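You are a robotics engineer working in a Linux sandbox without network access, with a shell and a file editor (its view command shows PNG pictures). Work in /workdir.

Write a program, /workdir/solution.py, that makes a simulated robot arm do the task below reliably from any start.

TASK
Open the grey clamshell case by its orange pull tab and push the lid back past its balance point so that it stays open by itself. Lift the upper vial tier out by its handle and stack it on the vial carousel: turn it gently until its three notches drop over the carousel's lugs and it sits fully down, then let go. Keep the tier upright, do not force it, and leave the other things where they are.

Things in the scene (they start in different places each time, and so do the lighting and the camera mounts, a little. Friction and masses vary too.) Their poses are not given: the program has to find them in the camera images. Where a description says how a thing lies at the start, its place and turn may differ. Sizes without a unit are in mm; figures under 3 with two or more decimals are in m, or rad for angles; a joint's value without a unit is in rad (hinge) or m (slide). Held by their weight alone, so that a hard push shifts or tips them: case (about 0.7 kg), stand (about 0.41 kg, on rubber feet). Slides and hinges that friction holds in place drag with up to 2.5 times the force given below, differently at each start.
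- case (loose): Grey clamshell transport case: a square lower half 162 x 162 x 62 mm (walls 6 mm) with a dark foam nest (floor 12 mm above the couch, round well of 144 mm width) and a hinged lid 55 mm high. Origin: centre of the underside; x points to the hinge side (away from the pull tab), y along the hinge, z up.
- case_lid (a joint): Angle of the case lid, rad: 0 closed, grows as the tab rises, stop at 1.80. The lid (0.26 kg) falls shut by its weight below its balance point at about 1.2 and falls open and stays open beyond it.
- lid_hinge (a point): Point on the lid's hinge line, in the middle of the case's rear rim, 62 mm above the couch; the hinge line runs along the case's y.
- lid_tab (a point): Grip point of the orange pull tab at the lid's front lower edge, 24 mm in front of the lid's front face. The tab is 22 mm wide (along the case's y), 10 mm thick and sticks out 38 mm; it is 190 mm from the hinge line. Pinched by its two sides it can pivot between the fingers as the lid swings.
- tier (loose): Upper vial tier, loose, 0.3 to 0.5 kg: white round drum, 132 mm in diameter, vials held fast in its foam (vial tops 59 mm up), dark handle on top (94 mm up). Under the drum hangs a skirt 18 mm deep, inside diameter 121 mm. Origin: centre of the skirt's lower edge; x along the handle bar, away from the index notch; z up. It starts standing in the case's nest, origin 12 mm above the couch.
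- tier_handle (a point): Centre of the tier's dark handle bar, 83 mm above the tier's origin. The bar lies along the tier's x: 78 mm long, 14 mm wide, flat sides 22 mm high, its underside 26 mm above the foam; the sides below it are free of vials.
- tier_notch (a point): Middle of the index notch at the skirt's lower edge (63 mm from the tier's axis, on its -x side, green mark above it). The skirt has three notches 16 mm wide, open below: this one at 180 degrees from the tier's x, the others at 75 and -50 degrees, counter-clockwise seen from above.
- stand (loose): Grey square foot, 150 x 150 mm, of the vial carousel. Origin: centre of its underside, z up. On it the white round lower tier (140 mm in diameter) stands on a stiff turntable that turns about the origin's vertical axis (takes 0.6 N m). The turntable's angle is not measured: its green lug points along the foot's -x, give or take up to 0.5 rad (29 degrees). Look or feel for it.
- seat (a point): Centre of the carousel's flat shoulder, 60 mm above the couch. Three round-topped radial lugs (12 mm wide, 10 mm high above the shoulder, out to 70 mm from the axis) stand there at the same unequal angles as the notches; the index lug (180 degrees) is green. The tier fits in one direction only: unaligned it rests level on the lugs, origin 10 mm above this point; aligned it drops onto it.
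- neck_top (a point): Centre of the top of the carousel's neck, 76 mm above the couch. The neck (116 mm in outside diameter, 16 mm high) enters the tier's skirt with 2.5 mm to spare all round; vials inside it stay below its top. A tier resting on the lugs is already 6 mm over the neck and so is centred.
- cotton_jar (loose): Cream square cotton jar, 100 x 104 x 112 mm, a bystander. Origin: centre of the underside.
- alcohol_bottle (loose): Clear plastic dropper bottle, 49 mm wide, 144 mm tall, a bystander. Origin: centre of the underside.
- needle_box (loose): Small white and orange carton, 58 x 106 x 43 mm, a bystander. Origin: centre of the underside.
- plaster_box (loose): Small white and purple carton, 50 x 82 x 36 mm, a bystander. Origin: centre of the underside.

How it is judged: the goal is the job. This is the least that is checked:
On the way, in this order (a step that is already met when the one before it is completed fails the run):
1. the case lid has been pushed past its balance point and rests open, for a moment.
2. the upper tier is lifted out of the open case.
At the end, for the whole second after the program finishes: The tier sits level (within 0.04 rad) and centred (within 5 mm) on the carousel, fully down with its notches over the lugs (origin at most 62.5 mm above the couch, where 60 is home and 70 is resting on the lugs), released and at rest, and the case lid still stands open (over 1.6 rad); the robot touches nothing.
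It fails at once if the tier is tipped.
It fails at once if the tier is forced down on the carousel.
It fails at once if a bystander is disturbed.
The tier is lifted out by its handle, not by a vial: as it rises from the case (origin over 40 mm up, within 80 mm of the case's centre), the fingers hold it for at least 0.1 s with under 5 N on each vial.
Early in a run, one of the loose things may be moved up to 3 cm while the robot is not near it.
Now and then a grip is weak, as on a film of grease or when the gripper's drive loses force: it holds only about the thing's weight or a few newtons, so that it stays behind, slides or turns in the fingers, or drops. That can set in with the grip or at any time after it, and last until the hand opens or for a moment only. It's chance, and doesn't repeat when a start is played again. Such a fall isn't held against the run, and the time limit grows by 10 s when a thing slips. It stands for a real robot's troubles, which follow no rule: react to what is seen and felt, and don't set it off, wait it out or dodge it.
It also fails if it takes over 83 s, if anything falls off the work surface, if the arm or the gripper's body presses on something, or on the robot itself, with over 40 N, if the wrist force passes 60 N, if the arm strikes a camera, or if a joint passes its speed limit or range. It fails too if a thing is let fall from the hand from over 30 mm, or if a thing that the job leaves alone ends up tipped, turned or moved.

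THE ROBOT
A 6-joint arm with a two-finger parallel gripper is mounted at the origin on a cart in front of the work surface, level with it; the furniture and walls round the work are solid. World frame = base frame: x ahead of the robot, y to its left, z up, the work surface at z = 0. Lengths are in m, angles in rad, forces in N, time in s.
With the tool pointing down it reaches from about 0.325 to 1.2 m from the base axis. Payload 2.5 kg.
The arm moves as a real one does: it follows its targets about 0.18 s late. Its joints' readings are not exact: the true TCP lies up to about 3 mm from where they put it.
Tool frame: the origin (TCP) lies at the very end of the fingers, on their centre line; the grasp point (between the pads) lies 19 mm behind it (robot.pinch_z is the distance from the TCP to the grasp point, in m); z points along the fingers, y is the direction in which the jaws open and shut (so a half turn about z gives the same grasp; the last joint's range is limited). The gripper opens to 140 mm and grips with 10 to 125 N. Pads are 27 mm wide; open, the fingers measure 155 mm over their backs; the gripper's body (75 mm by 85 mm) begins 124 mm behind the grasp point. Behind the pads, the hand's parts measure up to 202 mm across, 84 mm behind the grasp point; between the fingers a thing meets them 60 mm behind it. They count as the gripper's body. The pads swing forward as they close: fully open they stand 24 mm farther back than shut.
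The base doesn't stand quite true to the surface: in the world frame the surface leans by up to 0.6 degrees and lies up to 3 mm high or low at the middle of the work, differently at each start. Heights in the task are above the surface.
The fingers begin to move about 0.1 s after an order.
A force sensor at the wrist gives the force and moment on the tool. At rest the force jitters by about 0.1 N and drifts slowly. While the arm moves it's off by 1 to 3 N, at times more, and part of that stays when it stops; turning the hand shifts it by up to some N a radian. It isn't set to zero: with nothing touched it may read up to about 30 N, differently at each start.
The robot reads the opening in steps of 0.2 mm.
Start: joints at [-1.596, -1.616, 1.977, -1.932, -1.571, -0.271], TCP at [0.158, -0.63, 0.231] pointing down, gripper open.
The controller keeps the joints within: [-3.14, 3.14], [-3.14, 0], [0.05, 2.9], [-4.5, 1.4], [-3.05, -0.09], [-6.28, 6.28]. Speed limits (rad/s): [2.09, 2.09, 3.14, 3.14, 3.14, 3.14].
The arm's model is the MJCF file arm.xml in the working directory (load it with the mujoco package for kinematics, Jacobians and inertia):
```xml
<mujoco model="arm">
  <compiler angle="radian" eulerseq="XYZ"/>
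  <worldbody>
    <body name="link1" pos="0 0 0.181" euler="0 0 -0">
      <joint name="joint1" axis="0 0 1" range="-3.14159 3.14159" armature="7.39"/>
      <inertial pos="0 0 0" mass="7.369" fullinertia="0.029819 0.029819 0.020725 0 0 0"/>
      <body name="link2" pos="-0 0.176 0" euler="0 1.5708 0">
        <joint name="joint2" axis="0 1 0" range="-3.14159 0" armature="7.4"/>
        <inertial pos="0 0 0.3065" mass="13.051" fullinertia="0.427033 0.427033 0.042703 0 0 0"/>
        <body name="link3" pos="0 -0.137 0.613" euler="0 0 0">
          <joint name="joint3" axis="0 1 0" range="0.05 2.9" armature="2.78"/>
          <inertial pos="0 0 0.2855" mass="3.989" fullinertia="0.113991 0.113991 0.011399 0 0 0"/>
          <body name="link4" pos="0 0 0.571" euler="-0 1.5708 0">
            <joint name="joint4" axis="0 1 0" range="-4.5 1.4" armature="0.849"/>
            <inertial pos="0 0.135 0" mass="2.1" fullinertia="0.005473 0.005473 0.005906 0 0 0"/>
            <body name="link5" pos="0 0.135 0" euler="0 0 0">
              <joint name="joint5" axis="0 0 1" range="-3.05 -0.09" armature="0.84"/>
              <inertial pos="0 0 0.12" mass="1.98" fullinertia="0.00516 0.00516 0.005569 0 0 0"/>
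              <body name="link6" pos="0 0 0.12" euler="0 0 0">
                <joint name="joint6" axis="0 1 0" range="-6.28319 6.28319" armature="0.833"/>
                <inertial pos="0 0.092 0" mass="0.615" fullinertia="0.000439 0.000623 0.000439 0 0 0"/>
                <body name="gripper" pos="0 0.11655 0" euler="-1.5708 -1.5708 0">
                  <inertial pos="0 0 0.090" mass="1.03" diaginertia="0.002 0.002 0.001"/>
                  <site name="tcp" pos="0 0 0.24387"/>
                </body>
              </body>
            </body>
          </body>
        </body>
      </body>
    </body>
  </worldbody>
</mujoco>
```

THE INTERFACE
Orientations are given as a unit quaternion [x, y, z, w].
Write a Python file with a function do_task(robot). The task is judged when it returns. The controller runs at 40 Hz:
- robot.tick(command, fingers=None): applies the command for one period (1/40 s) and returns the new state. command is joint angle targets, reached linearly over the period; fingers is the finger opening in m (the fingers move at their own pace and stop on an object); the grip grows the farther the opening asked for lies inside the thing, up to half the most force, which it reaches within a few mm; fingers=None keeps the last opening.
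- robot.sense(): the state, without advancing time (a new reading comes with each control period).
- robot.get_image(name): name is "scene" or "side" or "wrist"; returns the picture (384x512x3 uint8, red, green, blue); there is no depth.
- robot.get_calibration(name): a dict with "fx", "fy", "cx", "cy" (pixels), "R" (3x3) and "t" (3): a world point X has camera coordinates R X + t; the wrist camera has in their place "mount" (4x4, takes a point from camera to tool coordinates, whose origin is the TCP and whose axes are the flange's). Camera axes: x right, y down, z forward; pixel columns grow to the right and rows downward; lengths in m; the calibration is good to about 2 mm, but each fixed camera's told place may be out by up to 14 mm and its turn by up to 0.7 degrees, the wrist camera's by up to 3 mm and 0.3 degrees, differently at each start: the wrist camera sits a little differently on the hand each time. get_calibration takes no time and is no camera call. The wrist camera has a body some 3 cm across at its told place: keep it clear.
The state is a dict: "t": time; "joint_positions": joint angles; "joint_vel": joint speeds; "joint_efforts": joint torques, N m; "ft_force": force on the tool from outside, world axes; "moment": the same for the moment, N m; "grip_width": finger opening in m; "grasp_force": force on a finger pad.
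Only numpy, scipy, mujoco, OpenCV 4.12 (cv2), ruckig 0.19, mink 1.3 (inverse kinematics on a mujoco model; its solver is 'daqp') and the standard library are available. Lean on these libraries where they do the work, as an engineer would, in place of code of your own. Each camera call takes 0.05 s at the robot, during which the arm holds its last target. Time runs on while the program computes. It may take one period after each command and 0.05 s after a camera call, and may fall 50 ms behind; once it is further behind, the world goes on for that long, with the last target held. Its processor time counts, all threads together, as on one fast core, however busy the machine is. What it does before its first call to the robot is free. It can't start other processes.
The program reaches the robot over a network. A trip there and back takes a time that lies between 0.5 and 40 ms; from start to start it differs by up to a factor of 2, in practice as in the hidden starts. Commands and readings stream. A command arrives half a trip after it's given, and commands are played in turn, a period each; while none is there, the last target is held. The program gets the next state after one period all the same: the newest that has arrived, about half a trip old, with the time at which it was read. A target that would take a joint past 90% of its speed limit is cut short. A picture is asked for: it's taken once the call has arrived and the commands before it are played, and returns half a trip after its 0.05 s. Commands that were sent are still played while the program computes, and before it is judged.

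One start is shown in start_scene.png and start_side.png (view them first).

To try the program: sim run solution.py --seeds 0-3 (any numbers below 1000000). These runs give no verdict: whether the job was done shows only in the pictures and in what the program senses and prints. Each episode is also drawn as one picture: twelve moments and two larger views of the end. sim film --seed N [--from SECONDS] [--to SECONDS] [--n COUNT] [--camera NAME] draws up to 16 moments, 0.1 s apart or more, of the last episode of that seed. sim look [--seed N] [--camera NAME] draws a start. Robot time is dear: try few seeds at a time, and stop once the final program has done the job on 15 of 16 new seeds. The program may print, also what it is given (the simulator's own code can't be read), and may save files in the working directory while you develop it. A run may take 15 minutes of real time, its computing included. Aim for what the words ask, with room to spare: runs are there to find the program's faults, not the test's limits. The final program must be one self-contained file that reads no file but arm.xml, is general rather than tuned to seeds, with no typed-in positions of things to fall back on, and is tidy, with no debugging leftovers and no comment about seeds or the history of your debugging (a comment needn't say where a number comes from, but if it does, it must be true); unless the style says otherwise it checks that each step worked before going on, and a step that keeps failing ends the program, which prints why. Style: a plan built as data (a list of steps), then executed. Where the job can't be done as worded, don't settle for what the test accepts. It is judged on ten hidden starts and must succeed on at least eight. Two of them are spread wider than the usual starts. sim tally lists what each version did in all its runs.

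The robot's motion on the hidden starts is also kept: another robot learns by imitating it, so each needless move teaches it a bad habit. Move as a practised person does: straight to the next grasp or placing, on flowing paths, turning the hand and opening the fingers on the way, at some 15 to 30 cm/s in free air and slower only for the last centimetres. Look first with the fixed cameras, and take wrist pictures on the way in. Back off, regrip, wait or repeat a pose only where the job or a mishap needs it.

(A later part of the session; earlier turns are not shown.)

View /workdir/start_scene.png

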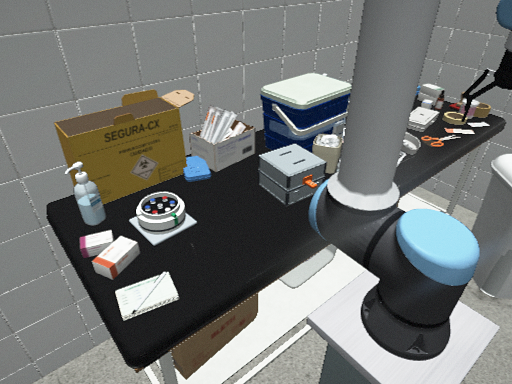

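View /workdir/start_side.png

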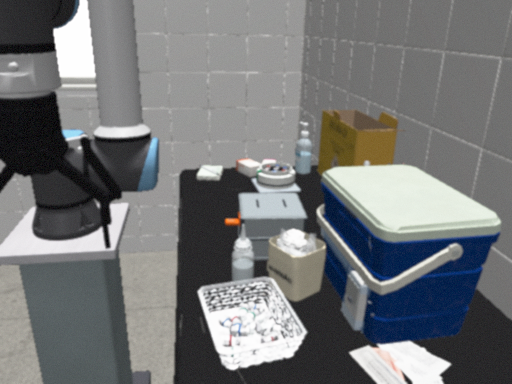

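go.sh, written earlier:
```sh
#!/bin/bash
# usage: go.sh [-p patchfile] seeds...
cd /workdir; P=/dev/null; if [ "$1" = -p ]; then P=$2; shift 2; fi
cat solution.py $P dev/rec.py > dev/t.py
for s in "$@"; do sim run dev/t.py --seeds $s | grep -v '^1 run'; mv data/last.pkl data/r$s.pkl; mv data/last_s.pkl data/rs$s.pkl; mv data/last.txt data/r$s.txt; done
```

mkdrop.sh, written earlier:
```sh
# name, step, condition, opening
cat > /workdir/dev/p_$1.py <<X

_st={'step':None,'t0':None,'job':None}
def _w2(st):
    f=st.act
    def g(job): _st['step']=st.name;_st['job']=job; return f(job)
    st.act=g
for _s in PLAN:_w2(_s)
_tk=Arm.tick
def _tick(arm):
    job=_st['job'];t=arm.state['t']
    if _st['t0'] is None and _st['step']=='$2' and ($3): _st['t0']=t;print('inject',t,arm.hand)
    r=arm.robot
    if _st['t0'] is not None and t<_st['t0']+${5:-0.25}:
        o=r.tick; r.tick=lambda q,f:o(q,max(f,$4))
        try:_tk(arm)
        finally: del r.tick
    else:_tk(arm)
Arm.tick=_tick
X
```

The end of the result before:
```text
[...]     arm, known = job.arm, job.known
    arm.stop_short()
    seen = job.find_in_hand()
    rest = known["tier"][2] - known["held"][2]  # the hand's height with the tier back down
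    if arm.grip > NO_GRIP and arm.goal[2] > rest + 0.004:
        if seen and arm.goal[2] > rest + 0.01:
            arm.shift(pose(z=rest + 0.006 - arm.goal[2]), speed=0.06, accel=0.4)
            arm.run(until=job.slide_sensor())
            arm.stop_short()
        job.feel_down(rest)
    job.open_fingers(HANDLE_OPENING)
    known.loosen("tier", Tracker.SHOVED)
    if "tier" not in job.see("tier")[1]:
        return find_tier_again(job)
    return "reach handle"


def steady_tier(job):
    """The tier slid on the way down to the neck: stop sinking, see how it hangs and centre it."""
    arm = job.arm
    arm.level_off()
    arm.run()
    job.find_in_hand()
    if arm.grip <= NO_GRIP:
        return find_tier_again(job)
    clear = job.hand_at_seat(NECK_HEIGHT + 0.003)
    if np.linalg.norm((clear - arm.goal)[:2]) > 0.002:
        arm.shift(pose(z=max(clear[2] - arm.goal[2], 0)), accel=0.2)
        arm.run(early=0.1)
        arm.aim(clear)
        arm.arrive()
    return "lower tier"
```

```bash
cd /workdir; PYTHONPATH=dev python - <<'E'
from ed import Ed
with Ed() as rep:
    rep("above[2] + 0.08, above","above[2] + 0.1, above")
    rep("np.abs(miss[3:]).max() > 0.4","np.abs(miss[3:]).max() > 0.7")
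    rep("    def flatten(self):\n",'    def flatten(self):\n        """Drop the stroke\'s rise or fall."""\n')
    rep("    def _correct(self, name, view, sighting, cov):\n",'    def _correct(self, name, view, sighting, cov):\n        """An iterated Kalman update from the covariance cov, kept only if the pixels are plausible."""\n')
    rep("def leave_lid(job):\n    \"\"\"Draw back over the case, checking that the lid stays open.\"\"\"","def leave_lid(job):\n    \"\"\"Draw back over the case, checking that the lid stays open. The carousel is measured anew from here on.\"\"\"")
E
cat > dev/p_blind.py <<'E'

_lk=Arm.look
def _look(arm,camera="wrist"):
    v=_lk(arm,camera)
    if camera!="wrist" and arm.state['t']<14: v.image=v.image*0
    return v
Arm.look=_look
E
bash dev/mkdrop.sh t8 'approach neck' 'arm.command[2]<0.155' 0.0145 0.06; cat dev/p_a.py >> dev/p_t8.py
dev/go.sh -p dev/p_blind.py 15; cut -c1-80 data/r15.txt; dev/go.sh -p dev/p_t8.py 16; sed -n '/approach/,$p' data/r16.txt | cut -c1-80
cat > dev/a.py <<'E'
from c import *
import sys,glob;sys.path.insert(0,'.')
for sd in range(18):
    S=pickle.load(open(f'data/rs{sd}.pkl','rb'));log,ims=pickle.load(open(f'data/r{sd}.pkl','rb'));ch=[];sl=[]
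    for j,name,pts,px,hand,vel,mount,K,ok,est in S:
        im=ims[j][1].astype(int)
        for u,v in px.round().astype(int):
            r,g,b=im[v,u]
            if name=='case': sl.append(im[v-1:v+2,u].mean(1).min()/im[v-9,u].mean())
            else: ch.append(max(r-max(g,b),b-r))
    print(sd,'chroma min',min(ch),'slot ratio max %.2f'%max(sl),'rejected',[(s[0],s[1]) for s in S if not s[8]])
E
python dev/a.py
```

```text
seed 15: ran (11.66 s)
  peaks (forces smoothed over 0.04 s; joint_speed as a share of its limit): {'wrist_N': 12.41, 'joint_speed': 0.27}
  printed:
    0.1 s, survey: the case is not in view
    10.2 s, carry tier: the carousel has not been found
    Giving up at 'carry tier': the carousel is not in view
seed 15 drawn, picture: /workdir/pics/film_51_15.png
survey t=0.00
  im2 t=2.48 case  n=2 ok=1 [ 524.7 -186.6   -0.8   82.4    0.1   -0. ] cam [ 0.
survey t=2.48
reach tab t=2.59
  im5 t=2.68 case  n=2 ok=1 [ 524.8 -186.9   -0.9   83.6    0.3    0. ] cam [-0.
  im6 t=3.39 case  n=2 ok=1 [ 522.7 -187.4   -1.9   81.7   -1.1   -0. ] cam [ 1.
pinch tab t=4.14
swing lid t=4.42
leave lid t=6.87
reach handle t=7.58
  im8 t=8.17 tier  n=3 ok=1 [ 520.1 -186.7    9.1  -28.1   -0.8   -0.2] cam [ 1.
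  im9 t=8.46 tier  n=3 ok=1 [ 520.3 -186.8    9.2  -28.9   -0.3   -0.2] cam [ 1.
grip handle t=9.18
lift tier t=9.48
  im10 t=10.24 held  n=3 ok=1 [  0.9   0.3 -53.7   0.7   0.   -0.1] cam [ 3.1  1
carry tier t=10.24
seed 16: ran (27.11 s)
  peaks (forces smoothed over 0.04 s; joint_speed as a share of its limit): {'wrist_N': 10.33, 'joint_speed': 0.33}
  printed:
    inject 12.125 [ 0.6716  0.1428  0.161   0.4506  0.0004 -0.0025]
    12.2 s, approach neck: the tier slid in the fingers
    17.0 s, lower tier: the tier does not go over the neck
    19.1 s, approach neck: the tier is not seen in the hand
    Done: the tier is seen 3.2 mm off centre, -1.1 mm above the seat
seed 16 drawn, picture: /workdir/pics/film_52_16.png
approach neck t=11.77
  im11 t=11.85 held  n=3 ok=1 [  0.5   0.1 -55.    1.    0.2  -0.6] cam [ 1.7 -0
  im12 t=12.79 held  n=4 ok=0 [  0.5   0.1 -55.    1.    0.2  -0.6] cam [ 1.7 -0
lower tier t=12.79
  im13 t=14.07 held  n=4 ok=0 [  0.5   0.1 -55.    1.    0.2  -0.6] cam [ 1.7 -0
  im14 t=15.22 held  n=4 ok=0 [  0.5   0.1 -55.    1.    0.2  -0.6] cam [ 1.7 -0
  im15 t=16.20 held  n=4 ok=0 [  0.5   0.1 -55.    1.    0.2  -0.6] cam [ 1.7 -0
  im16 t=18.38 held  n=4 ok=0 [  0.5   0.1 -55.    1.    0.2  -0.6] cam [ 1.7 -0
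  im16 t=18.38 stand n=5 ok=1 [675.1 148.    3.3 367.6  -0.2  -3.1] cam [ 1.8 -0
carry tier t=18.38
  im17 t=18.70 held  n=4 ok=0 [  0.5   0.1 -55.    1.1   0.2  -0.5] cam [ 1.8 -0
  im17 t=18.70 stand n=5 ok=1 [675.1 148.    3.4 367.9  -0.2  -3.1] cam [ 1.9 -0
approach neck t=19.05
  im18 t=19.13 held  n=4 ok=0 [  0.5   0.1 -55.    1.2   0.2  -0.5] cam [ 1.9 -0
  im19 t=19.60 held  n=4 ok=0 [  0.5   0.1 -55.    1.2   0.2  -0.5] cam [ 1.9 -0
lower tier t=19.60
  im20 t=20.96 held  n=4 ok=0 [  0.5   0.1 -55.    1.2   0.2  -0.5] cam [ 1.9 -0
  im21 t=22.09 held  n=3 ok=1 [  1.    0.3 -77.8   0.8   0.2  -0.6] cam [ 1.9 -0
turn tier in t=22.09
  im22 t=22.43 held  n=4 ok=1 [  1.1   0.5 -79.2   1.3  -0.1  -0.4] cam [ 1.8 -0
  im23 t=22.61 held  n=4 ok=1 [  1.    0.5 -79.1   0.1  -0.3  -0.3] cam [ 1.7 -0
  im24 t=22.80 held  n=4 ok=1 [  0.9   0.4 -79.1 -11.   -0.4  -0.2] cam [ 1.6 -0
  im25 t=22.98 held  n=3 ok=1 [  1.    0.1 -78.2 -36.9  -0.4  -0.2] cam [ 1.6 -0
  im26 t=23.17 held  n=3 ok=1 [  0.9  -0.  -78.2 -63.1  -0.4  -0.2] cam [ 1.6 -0
  im27 t=23.32 held  n=3 ok=1 [  0.9  -0.1 -78.4 -63.8  -0.4  -0.3] cam [ 1.7 -0
  im28 t=23.51 held  n=3 ok=1 [  0.9  -0.1 -78.4 -56.1  -0.3  -0.3] cam [ 1.7 -0
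  im29 t=23.70 held  n=3 ok=1 [  1.   -0.  -78.2 -44.7  -0.3  -0.3] cam [ 1.7 -0
  im30 t=23.88 held  n=4 ok=1 [  0.7  -0.  -79.2 -18.   -0.6  -0.2] cam [ 1.6 -1
  im31 t=24.07 held  n=4 ok=1 [  0.7  -0.  -78.4  14.7  -0.7  -0.1] cam [ 1.5 -1
  im32 t=24.26 held  n=4 ok=1 [  0.7   0.3 -77.9  43.5  -0.7  -0.2] cam [ 1.6 -1
  im33 t=24.44 held  n=4 ok=1 [ -0.5   0.6 -80.5  17.9  -0.8   0. ] cam [ 1.5 -1
  im34 t=24.62 held  n=4 ok=1 [ -0.5   0.5 -86.9  -7.9  -0.7  -0.1] cam [ 1.5 -1
let go t=24.68
  im35 t=25.81 tier  n=3 ok=1 [671.7 146.2  62.3 370.4   0.6  -1. ] cam [ 1.5 -1
0 chroma min 125 slot ratio max 0.38 rejected []
1 chroma min 111 slot ratio max 0.46 rejected []
2 chroma min 124 slot ratio max 0.41 rejected []
3 chroma min 125 slot ratio max 0.46 rejected [(12, 'tier')]
4 chroma min 113 slot ratio max 0.43 rejected []
5 chroma min 132 slot ratio max 0.39 rejected []
6 chroma min 123 slot ratio max 0.39 rejected []
7 chroma min 120 slot ratio max 0.39 rejected [(9, 'held')]
8 chroma min 129 slot ratio max 0.39 rejected []
9 chroma min 109 slot ratio max 0.49 rejected []
10 chroma min 140 slot ratio max 0.42 rejected []
11 chroma min 127 slot ratio max 0.39 rejected []
12 chroma min 130 slot ratio max 0.36 rejected []
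13 chroma min 124 slot ratio max 0.49 rejected []
14 chroma min 119 slot ratio max 0.50 rejected []
15 chroma min 113 slot ratio max 0.49 rejected []
16 chroma min 109 slot ratio max 0.50 rejected [(12, 'held'), (13, 'held'), (14, 'held'), (15, 'held'), (16, 'held'), (17, 'held'), (18, 'held'), (19, 'held'), (20, 'held')]
17 chroma min 145 slot ratio max 0.35 rejected []
```

```bash
cd /workdir; PYTHONPATH=dev python - <<'E'
from ed import Ed
with Ed() as rep:
    rep("LID_SLOTS = np",'HELD_CAPS = Caps("bbr", TIER_CAPS.points[1:4], TIER_CAPS.radius)  # the fingers hide the rear ones\nLID_SLOTS = np')
    rep("view.find_caps(TIER_CAPS, compose(view.hand, self.known[name]), 0.03, 0.006)","view.find_caps(HELD_CAPS, compose(view.hand, self.known[name]), 0.03, 0.007)")
    rep("        return Sighting(rough, caps.points[seen], pixels[match[seen]])","        order = np.argsort(-fill[match[seen]])\n        return Sighting(rough, caps.points[seen][order], pixels[match[seen]][order])")
    rep('''"""A rough world pose, and the thing's own points with the pixels at which they were seen."""''','''"""A rough world pose, and the thing's own points with the pixels at which they were seen, clearest first."""''')
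    rep("""        for moved in (np.zeros(6), self.SLIPPED if name == "held" else self.SHOVED):
""","""        clearest = Sighting(sighting.rough, sighting.points[:3], sighting.pixels[:3])
        for moved, seen in itertools.product((np.zeros(6), self.SLIPPED if name == "held" else self.SHOVED),
                                             (sighting, clearest) if len(sighting.points) > 3 else (sighting,)):
""")
    rep("self._correct(name, view, sighting, cov):\n                self","self._correct(name, view, seen, cov):\n                self")
E
dev/go.sh -p dev/p_t8.py 16; sed -n '/approach/,$p' data/r16.txt | cut -c1-80; dev/go.sh -p dev/p_t3.py 3
```

```text
seed 16: ran (20.06 s)
  peaks (forces smoothed over 0.04 s; joint_speed as a share of its limit): {'wrist_N': 10.33, 'joint_speed': 0.33}
  printed:
    inject 12.125 [ 0.6716  0.1428  0.161   0.4506  0.0004 -0.0025]
    12.2 s, approach neck: the tier slid in the fingers
    Done: the tier is seen 1.0 mm off centre, -1.4 mm above the seat
seed 16 drawn, picture: /workdir/pics/film_53_16.png
approach neck t=11.77
  im11 t=11.85 held  n=3 ok=1 [  0.5   0.1 -55.    0.9   0.2  -0.6] cam [ 1.7 -0
  im12 t=12.79 held  n=3 ok=1 [  1.1   0.2 -77.7   1.4   0.2  -0.6] cam [ 1.7 -0
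lower tier t=12.79
  im13 t=14.07 held  n=3 ok=1 [  1.1   0.2 -77.8   1.1   0.2  -0.7] cam [ 1.7 -0
turn tier in t=14.07
  im14 t=14.42 held  n=3 ok=1 [  1.1   0.5 -78.2   0.4   0.2  -0.7] cam [ 1.8 -0
  im15 t=14.60 held  n=3 ok=1 [  1.1   0.5 -78.2  -0.6   0.3  -0.8] cam [ 1.9 -0
  im16 t=14.78 held  n=3 ok=1 [  1.    0.4 -78.2 -10.6   0.3  -0.9] cam [ 1.9 -0
  im17 t=14.97 held  n=3 ok=1 [  0.9   0.1 -78.  -35.9   0.3  -0.9] cam [ 2.  -0
  im18 t=15.16 held  n=3 ok=1 [  0.8  -0.1 -78.3 -59.1   0.4  -1. ] cam [ 2.  -0
  im19 t=15.35 held  n=3 ok=1 [  0.8  -0.  -78.2 -60.2   0.4  -1. ] cam [ 2.  -0
  im20 t=15.53 held  n=3 ok=1 [  0.9   0.  -78.3 -58.9   0.4  -1. ] cam [ 2.  -0
  im21 t=15.72 held  n=3 ok=1 [  0.9   0.  -78.3 -58.8   0.5  -1. ] cam [ 2.  -0
  im22 t=15.90 held  n=3 ok=1 [  0.9   0.  -78.2 -58.6   0.5  -1. ] cam [ 2.  -0
  im23 t=16.08 held  n=3 ok=1 [  0.9   0.1 -78.3 -58.2   0.5  -1. ] cam [ 2.  -0
  im24 t=16.27 held  n=3 ok=1 [  0.9   0.1 -78.2 -49.3   0.6  -1. ] cam [ 2.1 -0
  im25 t=16.46 held  n=3 ok=1 [  1.1   0.1 -78.  -23.6   0.6  -1.1] cam [ 2.1 -0
  im26 t=16.64 held  n=3 ok=1 [  1.2   0.2 -77.9   9.5   0.6  -1.1] cam [ 2.1 -0
  im27 t=16.82 held  n=3 ok=1 [  1.1   0.4 -77.9  42.3   0.6  -1.1] cam [ 2.1 -0
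  im28 t=17.01 held  n=3 ok=1 [  1.2   0.5 -77.8  51.6   0.7  -1.2] cam [ 2.2 -0
  im29 t=17.20 held  n=3 ok=1 [  1.2   0.5 -77.9  50.    0.7  -1.2] cam [ 2.2 -0
  im30 t=17.38 held  n=3 ok=1 [  1.2   0.2 -78.2  38.2   0.7  -1.3] cam [ 2.3  0
  im31 t=17.57 held  n=3 ok=1 [  2.5   0.3 -86.4 -24.3   0.8  -1.3] cam [ 2.3  0
let go t=17.62
  im32 t=18.76 tier  n=3 ok=1 [675.1 149.6  62.3 369.1   0.4  -0.4] cam [ 2.3  0
seed 3: ran (30.02 s, 0.05 s of it while the program computed)
  peaks (forces smoothed over 0.04 s; joint_speed as a share of its limit): {'wrist_N': 18.98, 'joint_speed': 0.33}
  printed:
    inject 11.1333 [ 0.5978  0.1454  0.1603 -0.0676 -0.0065  0.0033]
    11.2 s, approach neck: the tier slid in the fingers
    15.2 s, lower tier: the tier does not go over the neck
    21.4 s, lower tier: the tier does not go over the neck
    Done: the tier is seen 2.6 mm off centre, -1.2 mm above the seat
seed 3 drawn, picture: /workdir/pics/film_54_3.png
```

```bash
cd /workdir; sed -n '/approach/,$p' data/r3.txt | cut -c1-125; python dev/tr.py 3 11.1 16 4; python dev/sheet.py data/r3.pkl m.png 9
```

View /workdir/m.png

```text
approach neck t=11.13
  im10 t=11.22 held  n=3 ok=1 [  0.4   0.1 -54.3   1.7   0.2  -0.3] cam [ 0.7  0.8  0.8 -0.3 -0.7 -1.8  2.1]
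  im11 t=12.14 held  n=3 ok=0 [  0.4   0.1 -54.3   1.7   0.2  -0.3] cam [ 0.7  0.8  0.8 -0.3 -0.7 -1.8  2.1]
lower tier t=12.14
  im12 t=12.35 held  n=3 ok=0 [  0.4   0.1 -54.3   1.7   0.2  -0.3] cam [ 0.7  0.8  0.8 -0.3 -0.7 -1.8  2.1]
  im13 t=13.40 held  n=3 ok=0 [  0.4   0.1 -54.3   1.7   0.2  -0.3] cam [ 0.7  0.8  0.8 -0.3 -0.7 -1.8  2.1]
  im14 t=14.48 held  n=3 ok=0 [  0.4   0.1 -54.3   1.7   0.2  -0.3] cam [ 0.7  0.8  0.8 -0.3 -0.7 -1.8  2.1]
  im15 t=16.48 held  n=3 ok=1 [  0.5  -1.  -82.4  -5.1   0.2  -0.5] cam [ 1.   0.8  0.9 -0.6 -1.9 -1.7  2.1]
  im15 t=16.48 stand n=5 ok=1 [599.  214.3   1.1 -69.   -9.    5.5] cam [ 1.   0.8  0.9 -0.6 -1.8 -1.6  2.1]
carry tier t=16.48
  im16 t=16.76 held  n=3 ok=1 [  0.6  -1.  -82.5  -4.5   0.2  -0.8] cam [ 1.1  0.9  0.9 -0.8 -2.5 -1.3  2.2]
  im16 t=16.76 stand n=5 ok=1 [599.1 214.4   1.1 -69.3  -9.1   6.2] cam [ 1.1  0.9  0.9 -0.8 -2.5 -1.3  2.2]
approach neck t=17.13
  im17 t=17.22 held  n=3 ok=1 [  0.6  -1.  -82.6  -4.2   0.2  -1. ] cam [ 1.2  0.9  0.9 -1.  -3.1 -1.   2.3]
lower tier t=17.94
  im18 t=18.39 held  n=3 ok=1 [  0.6  -1.  -82.6  -3.9   0.2  -1.2] cam [ 1.3  0.9  1.  -1.1 -3.6 -0.7  2.3]
  im19 t=19.52 held  n=3 ok=1 [  0.6  -1.  -82.6  -3.7   0.2  -1.4] cam [ 1.4  1.   1.  -1.2 -4.1 -0.4  2.4]
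  im20 t=20.70 held  n=3 ok=1 [  0.6  -0.9 -82.7  -3.5   0.2  -1.5] cam [ 1.5  1.   1.  -1.3 -4.6 -0.2  2.4]
  im21 t=22.96 held  n=3 ok=1 [  0.6  -1.  -82.8  -3.6   0.2  -1.7] cam [ 1.6  1.   1.  -1.5 -5.1  0.   2.5]
  im21 t=22.96 stand n=5 ok=1 [599.4 215.1   1.3 -69.4 -10.1   9. ] cam [ 1.6  1.   1.  -1.5 -5.   0.1  2.5]
carry tier t=22.96
  im22 t=23.26 held  n=3 ok=1 [  0.7  -0.9 -82.8  -3.6   0.3  -1.9] cam [ 1.7  1.   1.  -1.6 -5.5  0.3  2.6]
  im22 t=23.26 stand n=5 ok=1 [599.5 215.2   1.3 -69.2 -10.2   9.6] cam [ 1.7  1.   1.  -1.6 -5.4  0.4  2.5]
approach neck t=23.61
  im23 t=23.68 held  n=3 ok=1 [  0.7  -0.9 -82.8  -3.4   0.3  -2.1] cam [ 1.8  1.1  1.1 -1.7 -5.9  0.6  2.5]
lower tier t=24.41
  im24 t=24.94 held  n=3 ok=1 [  0.7  -0.9 -82.8  -3.1   0.3  -2.3] cam [ 1.9  1.1  1.1 -1.8 -6.3  0.8  2.6]
  im25 t=27.54 held  n=3 ok=1 [  0.7  -0.9 -82.8  -2.9   0.3  -2.4] cam [ 1.9  1.1  1.1 -1.9 -6.7  1.   2.6]
turn tier in t=27.54
let go t=27.54
  im26 t=28.68 tier  n=3 ok=1 [596.4 215.   60.4 -64.2   0.5  -0. ] cam [ 1.9  1.2  0.9 -1.9 -6.7  1.   2.6]
11.108 [597.7 139.  160.4] yaw -0.066 v 0.259 cz 160.3 [0. 0. 0.] [0. 0. 0.] 0.0122 60.8
11.267 [598.  174.1 160.1] yaw -0.076 v 0.170 cz 160.1 [-0.2  0.   3.7] [-0.04  0.01 -0.  ] 0.0179 0.0
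11.367 [598.4 188.3 160.3] yaw -0.080 v 0.118 cz 160.1 [-0.4  1.6  4.8] [0.18 0.13 0.  ] 0.0200 0.0
11.467 [599.  196.4 161. ] yaw -0.083 v 0.062 cz 160.1 [ -1.6 -11.   14.5] [-4.45  0.45 -0.11] 0.0103 61.3
11.567 [599.2 200.7 161.1] yaw -0.084 v 0.029 cz 160.1 [ -1.  -11.8  16. ] [-4.66  0.22 -0.01] 0.0103 61.2
11.667 [599.3 202.6 161.1] yaw -0.085 v 0.011 cz 160.1 [ -0.6 -12.5  16.1] [-4.74  0.17  0.  ] 0.0103 61.2
11.767 [599.3 203.3 161.1] yaw -0.085 v 0.004 cz 160.1 [ -0.9 -12.8  16.2] [-4.79  0.23  0.  ] 0.0103 61.2
11.867 [599.4 203.6 161.1] yaw -0.085 v 0.002 cz 160.1 [ -0.9 -12.9  16.2] [-4.83  0.27 -0.  ] 0.0103 61.2
11.967 [599.4 203.8 161.1] yaw -0.086 v 0.003 cz 160.1 [ -1.  -12.9  16.4] [-4.84  0.31  0.  ] 0.0103 61.2
12.067 [599.4 203.8 161.1] yaw -0.086 v 0.002 cz 160.1 [ -1.1 -12.9  16.4] [-4.86  0.33 -0.  ] 0.0103 61.2
12.217 [599.4 203.8 161.1] yaw -0.086 v 0.003 cz 159.3 [ -1.5 -13.1  17.3] [-4.9   0.42 -0.  ] 0.0103 61.3
12.375 [599.7 203.4 161.4] yaw -0.086 v 0.003 cz 161.1 [-0.1 -6.7  6.3] [-2.45 -0.04  0.01] 0.0103 60.3
12.475 [599.4 203.8 161.2] yaw -0.086 v 0.002 cz 161.4 [ 0.4 -1.9  3.7] [-0.42 -0.13  0.01] 0.0103 59.9
12.575 [599.4 203.8 161.3] yaw -0.086 v 0.002 cz 162.3 [ 0.7 -1.3  2.3] [-0.31 -0.21  0.  ] 0.0103 59.7
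12.675 [599.2 203.8 161.6] yaw -0.086 v 0.005 cz 163.0 [ 0.4 -0.7  0.1] [-0.08 -0.07 -0.02] 0.0103 59.6
12.775 [599.  203.8 162.1] yaw -0.086 v 0.005 cz 163.1 [ 0.1 -0.8 -0.1] [-0.13  0.02  0.  ] 0.0103 59.6
12.875 [598.6 203.9 162.4] yaw -0.086 v 0.006 cz 163.1 [ 0.  -0.7 -0. ] [-0.13  0.01  0.01] 0.0103 59.6
12.975 [597.8 204.  162.5] yaw -0.086 v 0.009 cz 163.1 [ 0.2 -0.6 -0.3] [-0.13  0.03  0.  ] 0.0103 59.6
13.075 [597.2 204.1 162.6] yaw -0.086 v 0.005 cz 162.8 [-0.1 -0.7 -0.2] [-0.12  0.04  0.  ] 0.0103 59.6
13.175 [596.9 204.1 162.4] yaw -0.086 v 0.006 cz 161.7 [ 0.1 -0.6 -0.1] [-0.13  0.03  0.01] 0.0103 59.6
13.275 [596.7 204.2 161.8] yaw -0.086 v 0.006 cz 160.6 [ 0.1 -1.2  0.8] [-0.18 -0.02 -0.  ] 0.0103 59.7
13.425 [596.7 204.1 161.6] yaw -0.086 v 0.004 cz 161.7 [ 0.3 -1.4  1.9] [-0.33 -0.1   0.  ] 0.0103 59.7
13.525 [596.6 204.1 161.7] yaw -0.086 v 0.001 cz 162.0 [ 0.7 -1.2  1.6] [-0.31 -0.18 -0.01] 0.0103 59.7
13.625 [596.6 204.1 161.8] yaw -0.086 v 0.002 cz 162.9 [ 0.7 -1.1  0.9] [-0.25 -0.19 -0.01] 0.0103 59.7
13.725 [596.4 204.1 162.1] yaw -0.086 v 0.007 cz 163.6 [ 0.  -0.6 -0.3] [-0.14  0.04  0.  ] 0.0103 59.6
13.825 [596.3 204.2 162.6] yaw -0.086 v 0.006 cz 163.7 [ 0.2 -0.8  0.1] [-0.13  0.    0.  ] 0.0103 59.6
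13.925 [596.  204.4 163. ] yaw -0.086 v 0.008 cz 163.7 [ 0.2 -0.5 -0.1] [-0.14 -0.    0.  ] 0.0103 59.6
14.025 [595.4 204.8 163.1] yaw -0.086 v 0.007 cz 163.7 [-0.1 -0.4  0.1] [-0.12  0.03  0.01] 0.0103 59.6
14.125 [594.8 205.2 163.2] yaw -0.086 v 0.007 cz 163.4 [-0.1 -0.3 -0.1] [-0.11  0.04  0.01] 0.0103 59.6
14.225 [594.5 205.4 163. ] yaw -0.086 v 0.004 cz 162.3 [ 0.2 -0.5  0.2] [-0.12  0.03  0.01] 0.0103 59.6
14.325 [594.4 205.5 162.4] yaw -0.086 v 0.008 cz 161.2 [ 0.1 -0.4 -0. ] [-0.13  0.02  0.01] 0.0103 59.6
14.425 [594.5 205.4 161.7] yaw -0.086 v 0.002 cz 162.8 [ 0.5 -2.4  3.5] [-0.66  0.02  0.02] 0.0103 59.9
14.583 [594.3 205.4 162. ] yaw -0.086 v 0.001 cz 162.1 [ 0.5 -1.2  1.4] [-0.29 -0.16 -0.01] 0.0103 59.7
14.683 [594.2 205.4 162. ] yaw -0.086 v 0.002 cz 163.0 [ 0.5 -1.1  1.1] [-0.29 -0.19 -0.02] 0.0103 59.7
14.783 [594.1 205.5 162.3] yaw -0.086 v 0.004 cz 163.8 [-0.2 -0.7 -0.2] [-0.14  0.05  0.  ] 0.0103 59.6
14.883 [594.  205.5 162.8] yaw -0.086 v 0.006 cz 164.0 [-0.1 -0.6  0.1] [-0.13  0.01  0.  ] 0.0103 59.6
14.983 [593.8 205.7 163.2] yaw -0.086 v 0.006 cz 164.0 [ 0.  -0.7 -0. ] [-0.14  0.01  0.  ] 0.0103 59.6
15.083 [593.2 206.  163.4] yaw -0.086 v 0.007 cz 164.0 [-0.2 -1.  -0.1] [-0.13  0.02 -0.  ] 0.0103 59.6
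15.183 [592.5 206.4 163.5] yaw -0.086 v 0.006 cz 164.0 [ 0.1 -0.7  0.1] [-0.12  0.03  0.01] 0.0103 59.6
15.283 [592.2 206.7 163.5] yaw -0.086 v 0.003 cz 163.4 [-0.  -0.8  0.2] [-0.12  0.03  0.  ] 0.0103 59.6
15.383 [592.1 206.8 163.1] yaw -0.086 v 0.010 cz 161.0 [ 0.3 -0.7  0.4] [-0.13  0.01  0.  ] 0.0103 59.6
15.483 [592.  206.8 161.8] yaw -0.086 v 0.013 cz 159.4 [ 0.2 -2.9  3.9] [-0.82  0.07  0.01] 0.0103 60.0
15.583 [592.1 206.5 161. ] yaw -0.086 v 0.006 cz 159.3 [ 0.3 -6.9 12.2] [-2.14  0.15  0.06] 0.0103 60.7
15.683 [590.3 206.6 160.9] yaw -0.086 v 0.033 cz 159.3 [ 6.8 -8.  14.8] [-2.61 -2.24 -0.14] 0.0103 60.9
15.783 [583.3 207.3 160.5] yaw -0.086 v 0.099 cz 159.3 [ 6.7 -1.7  7.2] [-0.03 -2.39 -0.28] 0.0103 60.2
15.883 [571.  208.3 160.1] yaw -0.086 v 0.145 cz 159.3 [ 4.6 -1.1  5.2] [ 0.1  -1.82 -0.21] 0.0103 60.0
15.983 [555.1 209.4 159.8] yaw -0.086 v 0.181 cz 159.3 [ 1.6 -1.   0.4] [ 0.06 -0.17  0.02] 0.0103 59.7
```

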